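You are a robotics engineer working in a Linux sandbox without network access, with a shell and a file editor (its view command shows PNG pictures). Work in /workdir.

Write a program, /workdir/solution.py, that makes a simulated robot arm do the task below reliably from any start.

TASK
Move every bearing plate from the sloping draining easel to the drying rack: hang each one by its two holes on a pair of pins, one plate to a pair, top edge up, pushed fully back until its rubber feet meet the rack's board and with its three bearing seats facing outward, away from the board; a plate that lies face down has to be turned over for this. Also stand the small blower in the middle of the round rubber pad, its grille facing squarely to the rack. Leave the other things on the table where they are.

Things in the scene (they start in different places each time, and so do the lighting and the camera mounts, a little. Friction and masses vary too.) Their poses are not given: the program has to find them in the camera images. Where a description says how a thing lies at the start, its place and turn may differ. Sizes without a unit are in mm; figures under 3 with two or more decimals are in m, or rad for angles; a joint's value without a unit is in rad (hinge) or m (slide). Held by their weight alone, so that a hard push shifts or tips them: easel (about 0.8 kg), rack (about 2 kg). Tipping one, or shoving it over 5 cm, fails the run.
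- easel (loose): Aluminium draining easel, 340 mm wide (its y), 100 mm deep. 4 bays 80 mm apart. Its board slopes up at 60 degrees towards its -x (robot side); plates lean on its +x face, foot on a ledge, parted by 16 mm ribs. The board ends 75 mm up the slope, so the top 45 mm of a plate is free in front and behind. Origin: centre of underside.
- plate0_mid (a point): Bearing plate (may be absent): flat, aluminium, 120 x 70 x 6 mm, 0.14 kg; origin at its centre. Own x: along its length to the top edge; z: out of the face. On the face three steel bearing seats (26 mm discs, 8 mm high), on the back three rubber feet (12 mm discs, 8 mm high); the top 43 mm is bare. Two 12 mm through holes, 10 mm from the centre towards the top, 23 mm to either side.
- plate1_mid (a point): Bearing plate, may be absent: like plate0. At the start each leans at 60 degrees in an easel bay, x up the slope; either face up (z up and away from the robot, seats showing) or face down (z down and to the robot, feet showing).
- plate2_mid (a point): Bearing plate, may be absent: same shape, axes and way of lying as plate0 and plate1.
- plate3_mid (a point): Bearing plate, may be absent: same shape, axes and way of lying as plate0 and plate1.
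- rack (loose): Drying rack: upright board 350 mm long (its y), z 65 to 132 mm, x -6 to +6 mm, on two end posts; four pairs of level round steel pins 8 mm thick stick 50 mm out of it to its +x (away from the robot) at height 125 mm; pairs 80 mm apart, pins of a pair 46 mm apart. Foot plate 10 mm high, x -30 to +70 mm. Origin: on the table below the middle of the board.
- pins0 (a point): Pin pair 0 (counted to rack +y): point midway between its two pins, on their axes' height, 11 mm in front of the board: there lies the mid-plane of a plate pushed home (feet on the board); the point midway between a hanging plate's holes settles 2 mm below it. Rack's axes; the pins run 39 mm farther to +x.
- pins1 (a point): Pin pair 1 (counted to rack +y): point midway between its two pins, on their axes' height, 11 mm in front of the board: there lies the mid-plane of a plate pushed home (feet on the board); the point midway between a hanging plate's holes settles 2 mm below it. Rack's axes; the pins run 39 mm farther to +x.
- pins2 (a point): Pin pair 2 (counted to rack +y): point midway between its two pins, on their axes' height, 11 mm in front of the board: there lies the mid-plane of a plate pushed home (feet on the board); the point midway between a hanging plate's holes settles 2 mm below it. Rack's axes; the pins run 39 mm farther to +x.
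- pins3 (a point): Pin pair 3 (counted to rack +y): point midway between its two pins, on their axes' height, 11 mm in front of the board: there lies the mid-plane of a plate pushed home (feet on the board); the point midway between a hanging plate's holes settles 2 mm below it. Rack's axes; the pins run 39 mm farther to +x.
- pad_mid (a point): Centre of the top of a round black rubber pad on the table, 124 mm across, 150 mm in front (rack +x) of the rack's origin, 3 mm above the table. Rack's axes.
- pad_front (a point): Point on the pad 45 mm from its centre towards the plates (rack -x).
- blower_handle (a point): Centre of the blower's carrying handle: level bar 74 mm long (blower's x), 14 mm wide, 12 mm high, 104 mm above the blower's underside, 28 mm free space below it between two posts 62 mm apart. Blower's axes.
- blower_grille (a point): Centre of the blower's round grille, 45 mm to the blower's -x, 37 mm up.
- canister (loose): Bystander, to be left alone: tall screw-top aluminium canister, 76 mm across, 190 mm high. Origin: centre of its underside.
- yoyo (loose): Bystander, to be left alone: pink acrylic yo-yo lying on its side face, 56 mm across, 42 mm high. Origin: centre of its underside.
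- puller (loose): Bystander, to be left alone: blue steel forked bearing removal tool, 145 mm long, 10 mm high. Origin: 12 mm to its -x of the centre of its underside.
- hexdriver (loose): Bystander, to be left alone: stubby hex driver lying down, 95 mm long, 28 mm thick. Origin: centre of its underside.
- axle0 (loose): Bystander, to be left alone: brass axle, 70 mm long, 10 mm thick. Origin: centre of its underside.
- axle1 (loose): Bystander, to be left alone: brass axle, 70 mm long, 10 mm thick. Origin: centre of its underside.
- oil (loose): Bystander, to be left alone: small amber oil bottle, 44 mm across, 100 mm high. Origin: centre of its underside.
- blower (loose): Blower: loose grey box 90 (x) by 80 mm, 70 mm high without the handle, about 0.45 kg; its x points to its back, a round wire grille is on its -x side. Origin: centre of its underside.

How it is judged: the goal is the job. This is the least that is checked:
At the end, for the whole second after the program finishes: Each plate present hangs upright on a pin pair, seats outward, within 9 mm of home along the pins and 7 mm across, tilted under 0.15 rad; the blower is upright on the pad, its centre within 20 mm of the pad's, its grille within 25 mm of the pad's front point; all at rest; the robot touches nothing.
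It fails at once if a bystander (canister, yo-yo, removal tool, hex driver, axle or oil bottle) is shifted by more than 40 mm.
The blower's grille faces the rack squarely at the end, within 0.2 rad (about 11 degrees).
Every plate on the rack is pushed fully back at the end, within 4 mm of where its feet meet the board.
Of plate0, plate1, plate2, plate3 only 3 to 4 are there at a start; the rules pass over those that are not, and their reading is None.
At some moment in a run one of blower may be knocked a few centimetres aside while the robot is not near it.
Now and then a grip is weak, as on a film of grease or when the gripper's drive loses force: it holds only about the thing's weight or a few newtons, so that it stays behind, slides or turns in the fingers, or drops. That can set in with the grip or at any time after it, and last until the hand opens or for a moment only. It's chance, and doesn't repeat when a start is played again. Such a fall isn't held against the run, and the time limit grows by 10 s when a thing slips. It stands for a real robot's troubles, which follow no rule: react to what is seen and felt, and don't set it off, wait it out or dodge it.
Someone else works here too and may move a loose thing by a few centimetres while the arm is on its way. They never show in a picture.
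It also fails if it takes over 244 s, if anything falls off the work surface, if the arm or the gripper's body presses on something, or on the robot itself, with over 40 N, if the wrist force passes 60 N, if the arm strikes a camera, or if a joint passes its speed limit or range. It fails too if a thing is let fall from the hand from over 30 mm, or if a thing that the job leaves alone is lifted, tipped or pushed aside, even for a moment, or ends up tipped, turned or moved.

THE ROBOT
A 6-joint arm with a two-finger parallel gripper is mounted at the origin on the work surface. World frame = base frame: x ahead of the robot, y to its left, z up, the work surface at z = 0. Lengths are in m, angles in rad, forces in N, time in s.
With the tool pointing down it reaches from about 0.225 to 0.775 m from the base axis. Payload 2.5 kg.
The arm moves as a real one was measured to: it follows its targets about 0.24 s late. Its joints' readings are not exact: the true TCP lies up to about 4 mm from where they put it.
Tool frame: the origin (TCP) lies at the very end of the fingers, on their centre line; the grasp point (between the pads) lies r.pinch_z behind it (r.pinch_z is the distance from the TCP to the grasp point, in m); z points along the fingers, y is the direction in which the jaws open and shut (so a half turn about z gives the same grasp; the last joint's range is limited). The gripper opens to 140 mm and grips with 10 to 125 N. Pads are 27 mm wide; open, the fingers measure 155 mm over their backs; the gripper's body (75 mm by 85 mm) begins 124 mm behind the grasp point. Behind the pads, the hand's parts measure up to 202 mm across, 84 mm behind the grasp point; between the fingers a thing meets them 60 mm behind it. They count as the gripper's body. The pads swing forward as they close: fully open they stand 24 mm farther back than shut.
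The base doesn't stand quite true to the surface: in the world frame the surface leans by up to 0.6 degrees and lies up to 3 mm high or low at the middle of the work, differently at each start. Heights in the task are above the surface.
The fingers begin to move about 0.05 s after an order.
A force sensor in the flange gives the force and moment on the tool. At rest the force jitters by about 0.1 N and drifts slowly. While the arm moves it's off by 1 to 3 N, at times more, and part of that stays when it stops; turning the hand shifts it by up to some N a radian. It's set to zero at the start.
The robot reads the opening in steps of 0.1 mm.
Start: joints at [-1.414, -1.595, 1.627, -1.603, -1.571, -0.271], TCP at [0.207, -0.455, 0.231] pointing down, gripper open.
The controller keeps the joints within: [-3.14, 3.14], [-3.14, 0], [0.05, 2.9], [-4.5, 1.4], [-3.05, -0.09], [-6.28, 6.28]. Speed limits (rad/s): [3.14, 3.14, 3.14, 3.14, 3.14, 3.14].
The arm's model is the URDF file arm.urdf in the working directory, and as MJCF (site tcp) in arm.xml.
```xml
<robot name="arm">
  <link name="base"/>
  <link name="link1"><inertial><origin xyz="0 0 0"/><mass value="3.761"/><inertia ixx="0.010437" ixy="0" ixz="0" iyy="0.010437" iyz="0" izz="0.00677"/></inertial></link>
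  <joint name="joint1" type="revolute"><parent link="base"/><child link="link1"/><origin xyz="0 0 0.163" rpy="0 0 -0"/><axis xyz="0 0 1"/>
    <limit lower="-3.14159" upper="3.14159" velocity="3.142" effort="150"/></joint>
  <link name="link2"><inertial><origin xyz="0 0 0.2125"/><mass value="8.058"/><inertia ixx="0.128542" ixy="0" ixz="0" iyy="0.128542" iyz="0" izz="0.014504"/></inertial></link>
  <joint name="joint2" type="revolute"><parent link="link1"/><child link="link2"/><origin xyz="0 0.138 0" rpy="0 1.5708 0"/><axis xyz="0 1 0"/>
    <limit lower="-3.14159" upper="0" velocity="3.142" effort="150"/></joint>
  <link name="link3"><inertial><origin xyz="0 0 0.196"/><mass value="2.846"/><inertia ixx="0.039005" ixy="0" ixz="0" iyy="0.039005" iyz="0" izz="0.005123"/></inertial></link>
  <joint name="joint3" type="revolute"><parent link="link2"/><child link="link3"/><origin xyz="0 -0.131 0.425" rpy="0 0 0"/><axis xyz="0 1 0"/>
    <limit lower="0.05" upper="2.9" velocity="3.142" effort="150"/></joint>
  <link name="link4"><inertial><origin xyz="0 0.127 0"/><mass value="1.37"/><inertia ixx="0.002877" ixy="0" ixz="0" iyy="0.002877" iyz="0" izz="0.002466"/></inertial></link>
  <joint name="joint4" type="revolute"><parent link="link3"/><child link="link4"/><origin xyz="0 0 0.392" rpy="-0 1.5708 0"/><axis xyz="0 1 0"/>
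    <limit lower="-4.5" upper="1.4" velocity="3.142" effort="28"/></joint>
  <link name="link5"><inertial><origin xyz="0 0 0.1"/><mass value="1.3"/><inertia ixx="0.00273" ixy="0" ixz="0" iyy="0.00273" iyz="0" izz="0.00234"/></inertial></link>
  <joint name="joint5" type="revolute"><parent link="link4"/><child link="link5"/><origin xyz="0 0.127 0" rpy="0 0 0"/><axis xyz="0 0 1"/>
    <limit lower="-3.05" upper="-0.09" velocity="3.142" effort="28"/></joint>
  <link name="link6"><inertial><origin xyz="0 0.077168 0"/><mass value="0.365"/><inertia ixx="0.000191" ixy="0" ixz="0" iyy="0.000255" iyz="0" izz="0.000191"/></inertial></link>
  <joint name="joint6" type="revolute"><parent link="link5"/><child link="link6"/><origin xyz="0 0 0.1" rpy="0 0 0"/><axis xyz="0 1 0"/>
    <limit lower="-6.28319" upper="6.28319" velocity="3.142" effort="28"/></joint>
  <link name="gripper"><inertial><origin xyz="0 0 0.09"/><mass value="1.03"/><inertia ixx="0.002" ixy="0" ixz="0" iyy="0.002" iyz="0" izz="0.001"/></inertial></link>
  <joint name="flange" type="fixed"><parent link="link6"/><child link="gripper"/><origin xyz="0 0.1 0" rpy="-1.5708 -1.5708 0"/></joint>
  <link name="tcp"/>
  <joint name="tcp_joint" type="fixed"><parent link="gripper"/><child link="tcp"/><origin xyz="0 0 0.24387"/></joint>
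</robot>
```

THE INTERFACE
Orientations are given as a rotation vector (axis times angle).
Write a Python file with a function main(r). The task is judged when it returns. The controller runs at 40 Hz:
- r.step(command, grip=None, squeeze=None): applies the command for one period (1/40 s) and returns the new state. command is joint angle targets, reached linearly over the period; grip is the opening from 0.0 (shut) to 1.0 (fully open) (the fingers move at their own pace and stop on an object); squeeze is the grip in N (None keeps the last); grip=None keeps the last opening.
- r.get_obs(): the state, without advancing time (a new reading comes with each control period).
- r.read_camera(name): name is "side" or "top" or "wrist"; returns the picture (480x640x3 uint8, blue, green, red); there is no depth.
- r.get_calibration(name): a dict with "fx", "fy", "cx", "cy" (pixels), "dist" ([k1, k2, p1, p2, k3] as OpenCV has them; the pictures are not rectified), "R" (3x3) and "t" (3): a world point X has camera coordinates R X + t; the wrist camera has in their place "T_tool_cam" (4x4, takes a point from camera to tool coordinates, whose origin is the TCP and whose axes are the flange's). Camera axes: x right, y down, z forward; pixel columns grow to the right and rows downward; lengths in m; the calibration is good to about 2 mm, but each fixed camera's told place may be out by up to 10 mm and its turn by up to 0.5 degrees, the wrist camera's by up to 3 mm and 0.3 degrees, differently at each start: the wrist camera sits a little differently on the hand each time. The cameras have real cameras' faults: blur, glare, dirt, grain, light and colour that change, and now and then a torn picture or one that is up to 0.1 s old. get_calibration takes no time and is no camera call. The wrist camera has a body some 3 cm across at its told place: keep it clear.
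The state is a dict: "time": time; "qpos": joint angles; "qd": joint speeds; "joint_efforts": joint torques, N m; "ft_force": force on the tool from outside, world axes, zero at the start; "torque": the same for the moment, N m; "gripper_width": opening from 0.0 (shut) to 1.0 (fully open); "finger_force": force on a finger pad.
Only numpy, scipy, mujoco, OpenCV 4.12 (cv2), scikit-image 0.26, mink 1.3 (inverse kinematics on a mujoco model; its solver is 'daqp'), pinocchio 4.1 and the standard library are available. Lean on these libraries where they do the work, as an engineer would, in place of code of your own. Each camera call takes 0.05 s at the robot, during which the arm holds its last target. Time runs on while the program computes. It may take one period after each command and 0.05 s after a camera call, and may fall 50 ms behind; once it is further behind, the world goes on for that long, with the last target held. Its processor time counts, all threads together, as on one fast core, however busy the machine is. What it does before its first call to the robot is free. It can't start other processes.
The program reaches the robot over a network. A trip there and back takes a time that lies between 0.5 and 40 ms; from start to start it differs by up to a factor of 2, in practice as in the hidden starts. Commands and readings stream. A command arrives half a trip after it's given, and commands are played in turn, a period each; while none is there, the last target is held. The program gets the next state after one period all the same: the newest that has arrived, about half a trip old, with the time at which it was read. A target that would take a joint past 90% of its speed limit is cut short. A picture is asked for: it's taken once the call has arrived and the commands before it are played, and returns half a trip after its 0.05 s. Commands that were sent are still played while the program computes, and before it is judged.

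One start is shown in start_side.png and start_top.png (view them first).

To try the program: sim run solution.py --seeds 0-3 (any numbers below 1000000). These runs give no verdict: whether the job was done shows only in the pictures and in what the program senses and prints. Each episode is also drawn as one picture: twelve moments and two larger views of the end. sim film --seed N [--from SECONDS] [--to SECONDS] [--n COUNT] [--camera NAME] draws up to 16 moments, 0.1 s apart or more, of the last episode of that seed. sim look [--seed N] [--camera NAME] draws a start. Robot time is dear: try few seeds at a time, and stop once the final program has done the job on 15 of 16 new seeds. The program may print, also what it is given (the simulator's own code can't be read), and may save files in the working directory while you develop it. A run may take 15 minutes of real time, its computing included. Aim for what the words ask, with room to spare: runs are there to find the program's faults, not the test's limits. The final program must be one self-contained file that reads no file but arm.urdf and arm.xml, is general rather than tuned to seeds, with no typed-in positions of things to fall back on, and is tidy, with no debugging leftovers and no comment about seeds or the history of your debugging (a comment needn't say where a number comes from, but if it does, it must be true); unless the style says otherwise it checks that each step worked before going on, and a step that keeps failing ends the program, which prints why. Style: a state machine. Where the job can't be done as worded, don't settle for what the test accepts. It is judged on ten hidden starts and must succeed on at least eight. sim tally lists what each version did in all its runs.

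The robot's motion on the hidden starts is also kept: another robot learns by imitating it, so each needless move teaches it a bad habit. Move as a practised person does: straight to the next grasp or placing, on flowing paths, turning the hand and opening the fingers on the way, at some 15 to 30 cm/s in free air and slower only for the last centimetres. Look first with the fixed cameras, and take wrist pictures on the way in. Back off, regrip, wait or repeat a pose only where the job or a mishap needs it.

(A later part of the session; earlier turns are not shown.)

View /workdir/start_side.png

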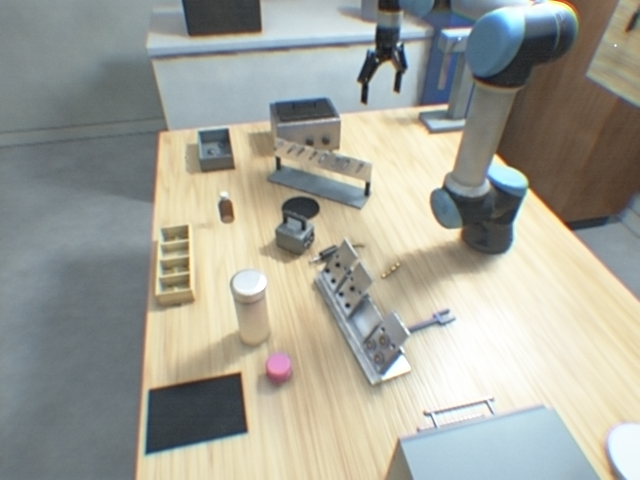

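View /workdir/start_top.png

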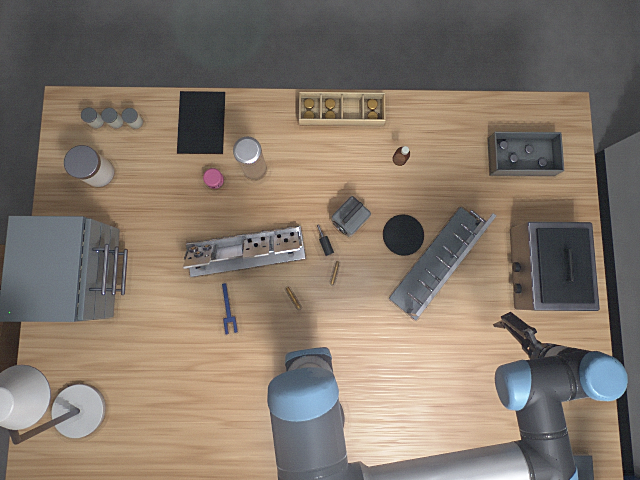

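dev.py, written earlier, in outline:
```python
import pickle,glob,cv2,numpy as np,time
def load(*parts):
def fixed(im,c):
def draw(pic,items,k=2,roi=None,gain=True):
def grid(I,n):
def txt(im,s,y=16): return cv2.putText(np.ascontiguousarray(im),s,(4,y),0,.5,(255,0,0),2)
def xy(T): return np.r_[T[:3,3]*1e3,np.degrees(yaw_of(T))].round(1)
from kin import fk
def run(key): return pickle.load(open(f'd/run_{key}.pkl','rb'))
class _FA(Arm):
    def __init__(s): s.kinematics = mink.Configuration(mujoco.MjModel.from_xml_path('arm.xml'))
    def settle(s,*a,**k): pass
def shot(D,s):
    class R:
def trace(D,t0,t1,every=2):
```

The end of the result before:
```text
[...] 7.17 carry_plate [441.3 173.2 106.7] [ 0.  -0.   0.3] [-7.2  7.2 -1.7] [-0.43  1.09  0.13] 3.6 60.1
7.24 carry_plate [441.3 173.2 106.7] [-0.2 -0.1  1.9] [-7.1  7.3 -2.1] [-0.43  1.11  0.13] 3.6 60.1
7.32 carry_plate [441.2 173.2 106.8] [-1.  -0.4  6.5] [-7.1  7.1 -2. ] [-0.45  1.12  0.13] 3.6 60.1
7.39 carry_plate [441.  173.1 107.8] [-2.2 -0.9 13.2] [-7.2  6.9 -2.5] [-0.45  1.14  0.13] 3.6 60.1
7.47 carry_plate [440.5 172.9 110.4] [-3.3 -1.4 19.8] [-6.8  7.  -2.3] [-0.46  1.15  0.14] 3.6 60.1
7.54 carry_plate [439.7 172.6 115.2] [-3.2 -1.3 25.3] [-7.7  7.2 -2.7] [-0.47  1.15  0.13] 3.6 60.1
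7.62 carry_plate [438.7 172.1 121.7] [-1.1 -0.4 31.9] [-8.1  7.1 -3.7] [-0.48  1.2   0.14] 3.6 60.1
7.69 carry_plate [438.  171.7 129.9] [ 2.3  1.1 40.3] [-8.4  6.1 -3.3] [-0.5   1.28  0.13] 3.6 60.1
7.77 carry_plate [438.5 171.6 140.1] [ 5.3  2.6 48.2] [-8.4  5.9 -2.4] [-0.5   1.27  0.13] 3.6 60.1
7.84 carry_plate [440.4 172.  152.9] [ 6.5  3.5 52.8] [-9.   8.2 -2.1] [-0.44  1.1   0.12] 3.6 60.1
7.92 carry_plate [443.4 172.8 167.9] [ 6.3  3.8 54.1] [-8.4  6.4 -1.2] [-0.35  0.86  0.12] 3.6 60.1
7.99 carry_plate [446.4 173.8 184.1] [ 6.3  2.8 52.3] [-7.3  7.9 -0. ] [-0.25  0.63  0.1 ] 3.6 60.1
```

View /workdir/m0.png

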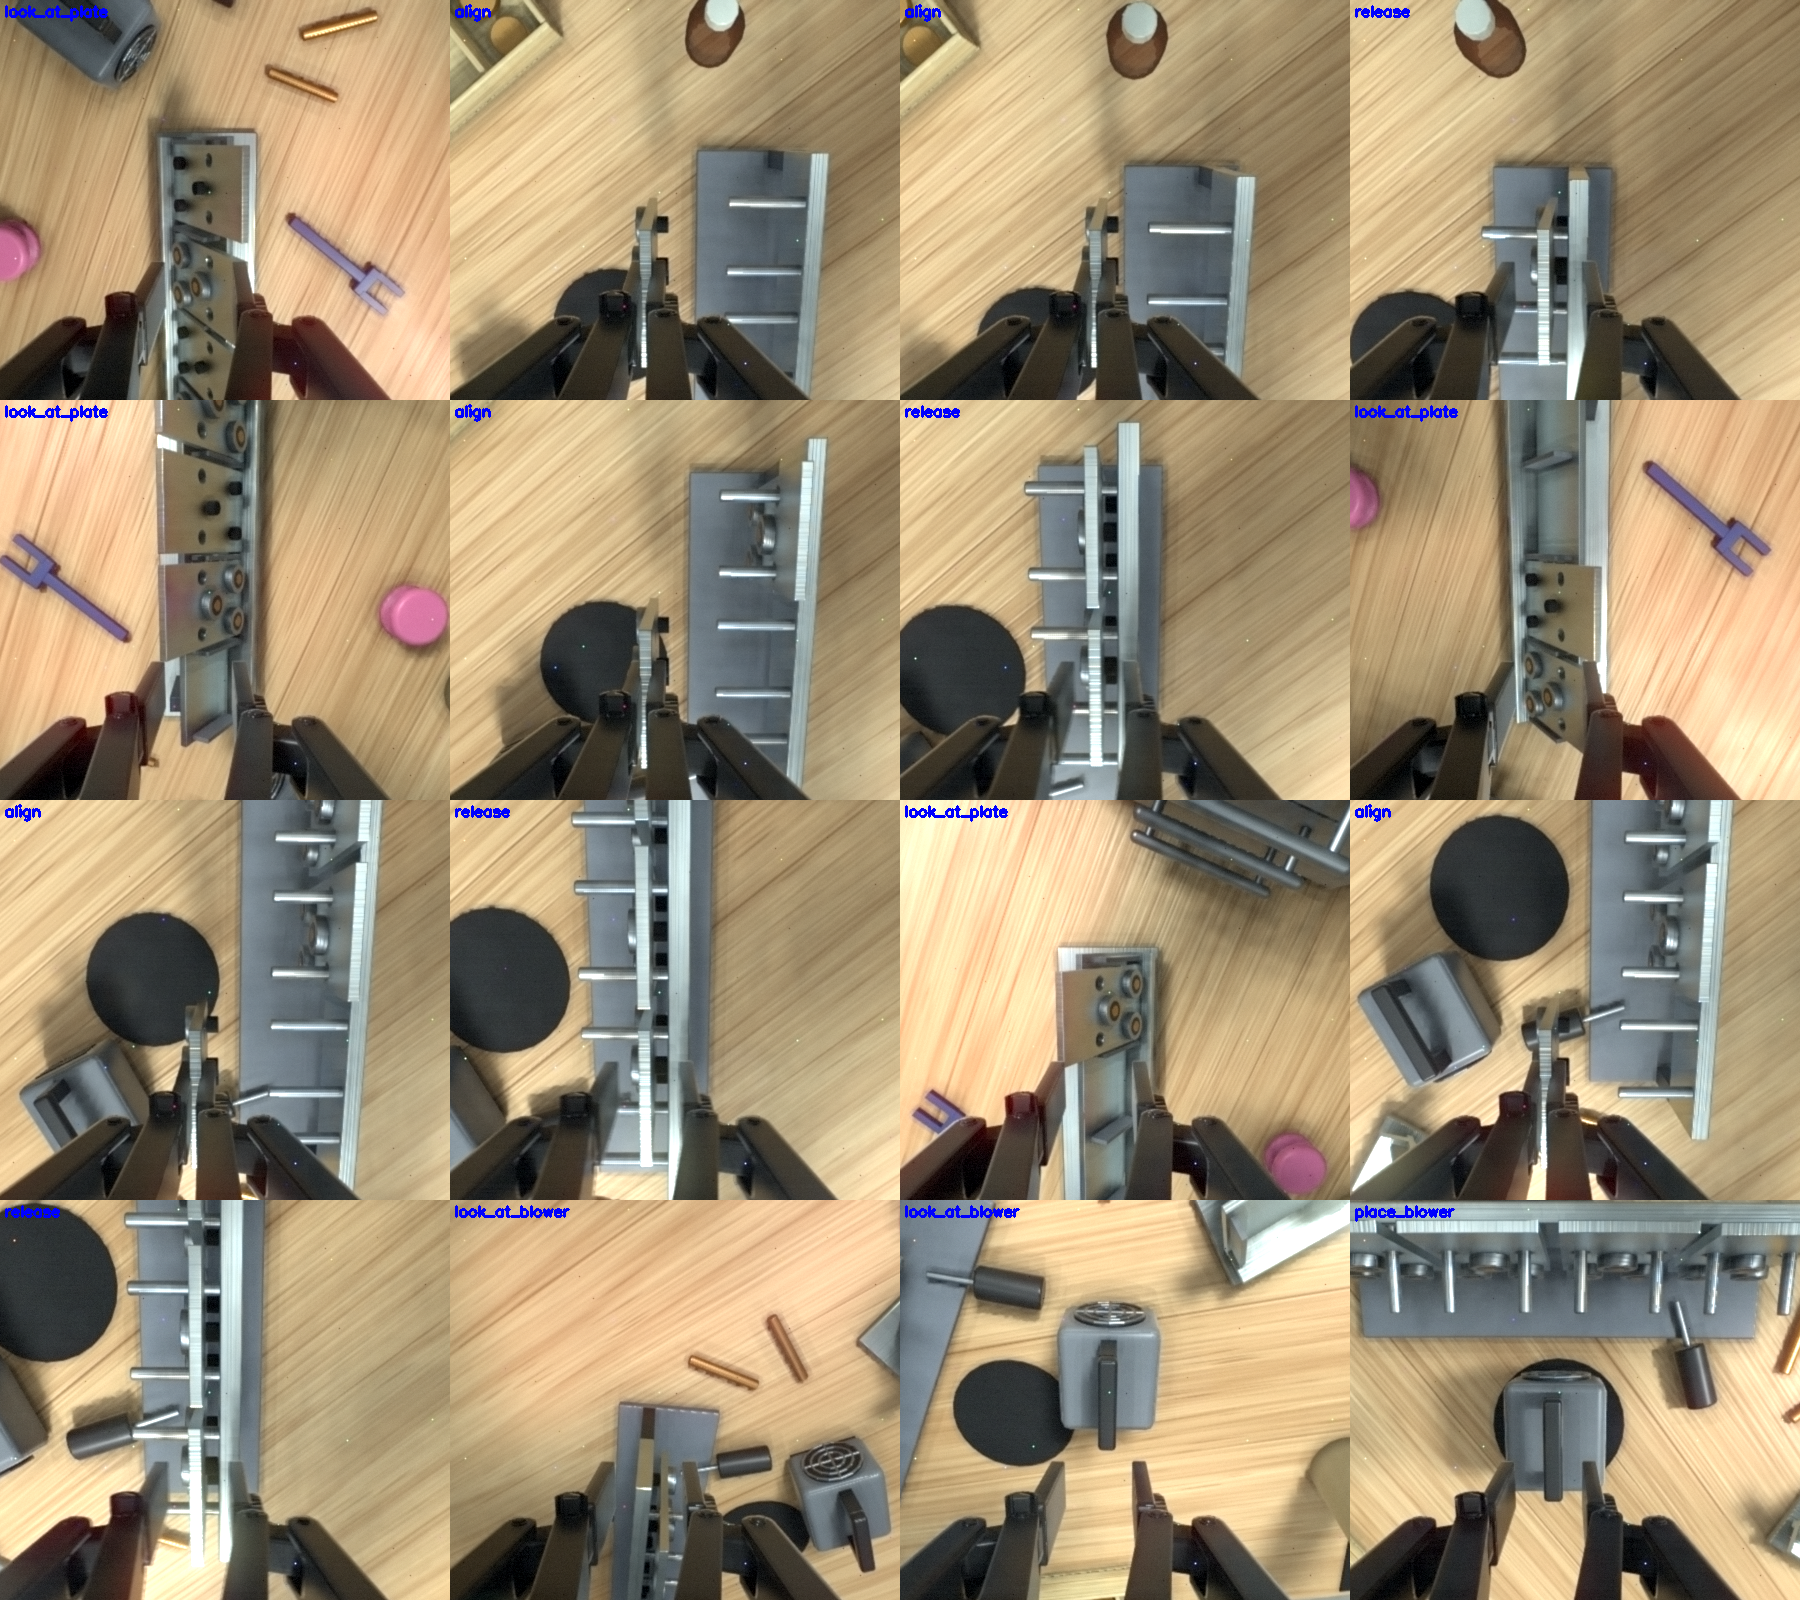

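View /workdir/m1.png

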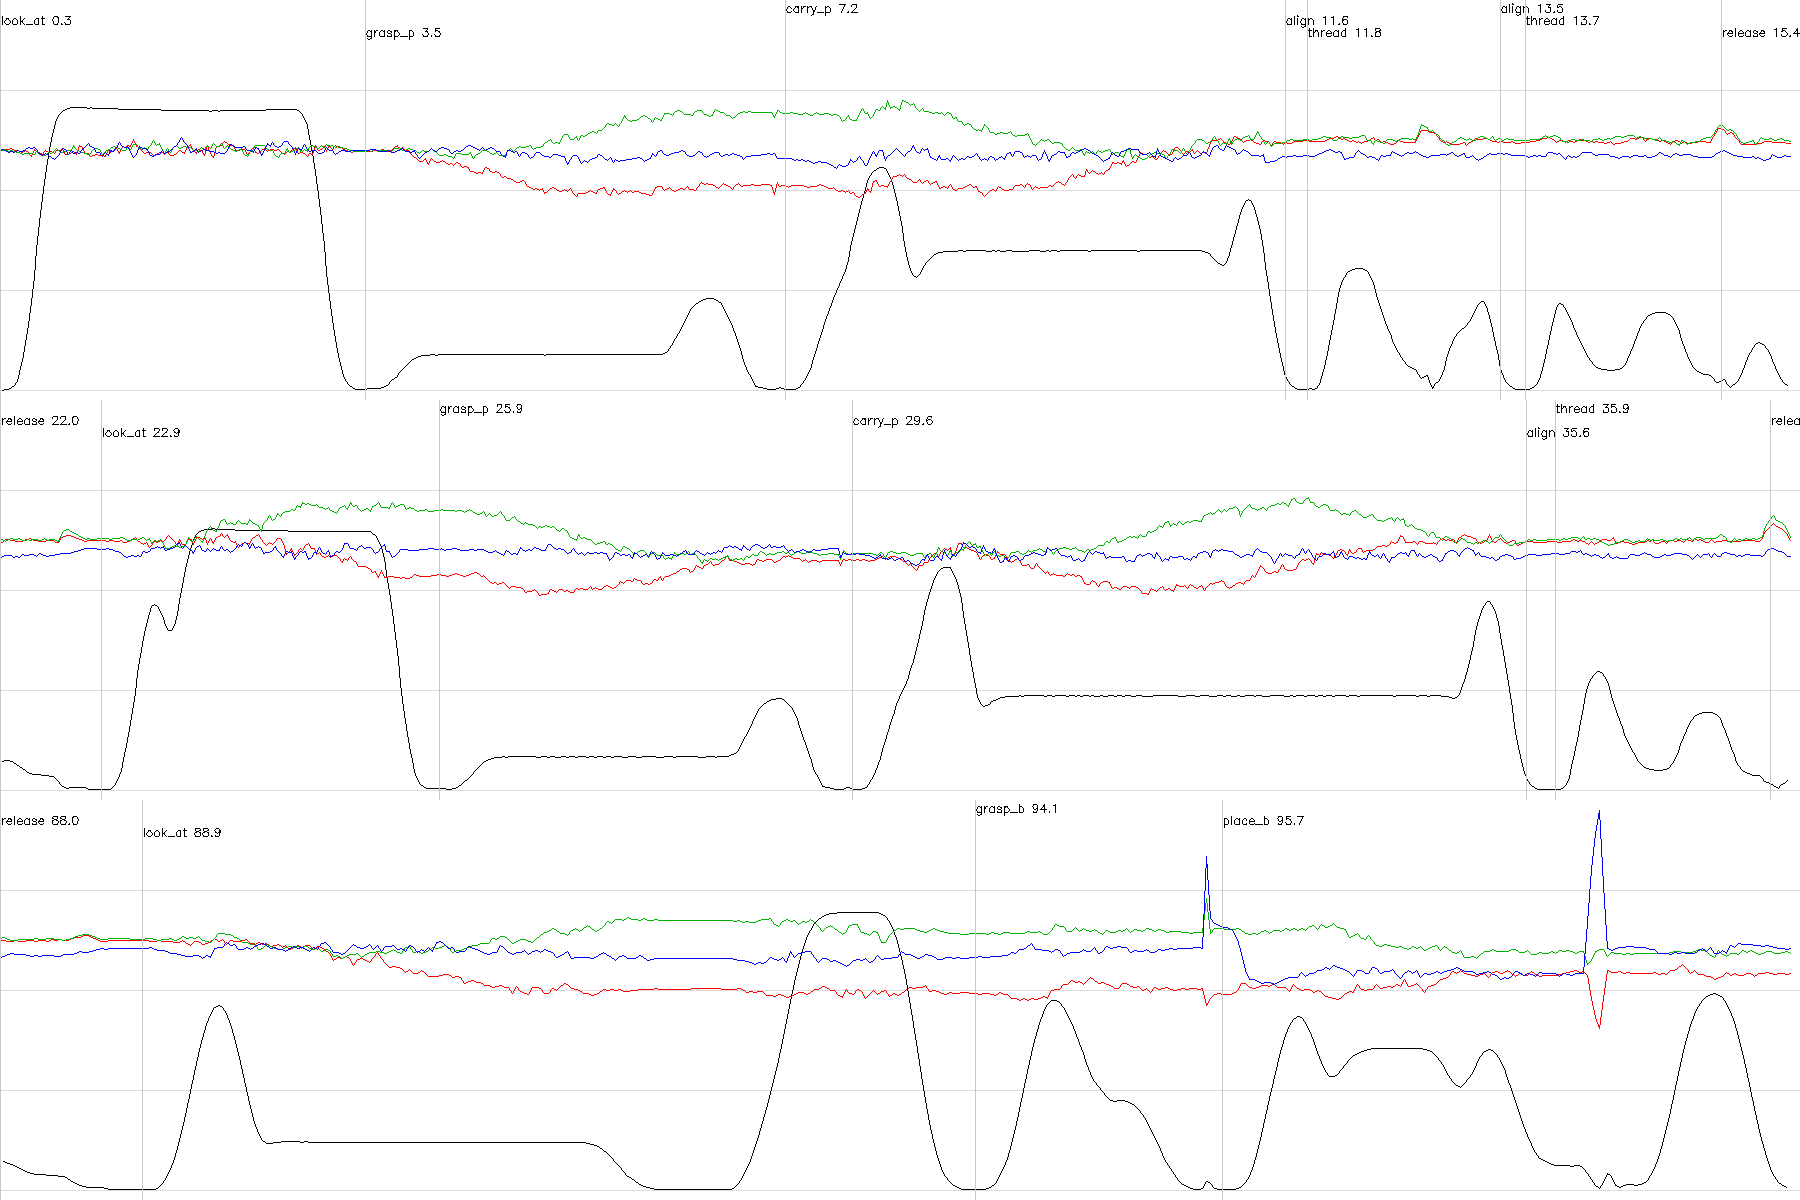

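```bash
cd /workdir; python -c "
from dev import *
D=run(640839)
I=[txt(cv2.resize(s['im'][140:310,230:450],None,fx=2,fy=2),'%s %.1f'%(s['state'],s['obs']['time'])) for s in D['shots'] if s['cam']=='top']
cv2.imwrite('m0.png',grid(I,4))
I=[]
for s in D['shots']:
  if s['state']=='align':
    p=_v=shot(D,s); I.append(draw(p,[],5,(280,190,330,390)))
cv2.imwrite('m1.png',grid(I,5))
" 
```

View /workdir/m0.png

View /workdir/m1.png

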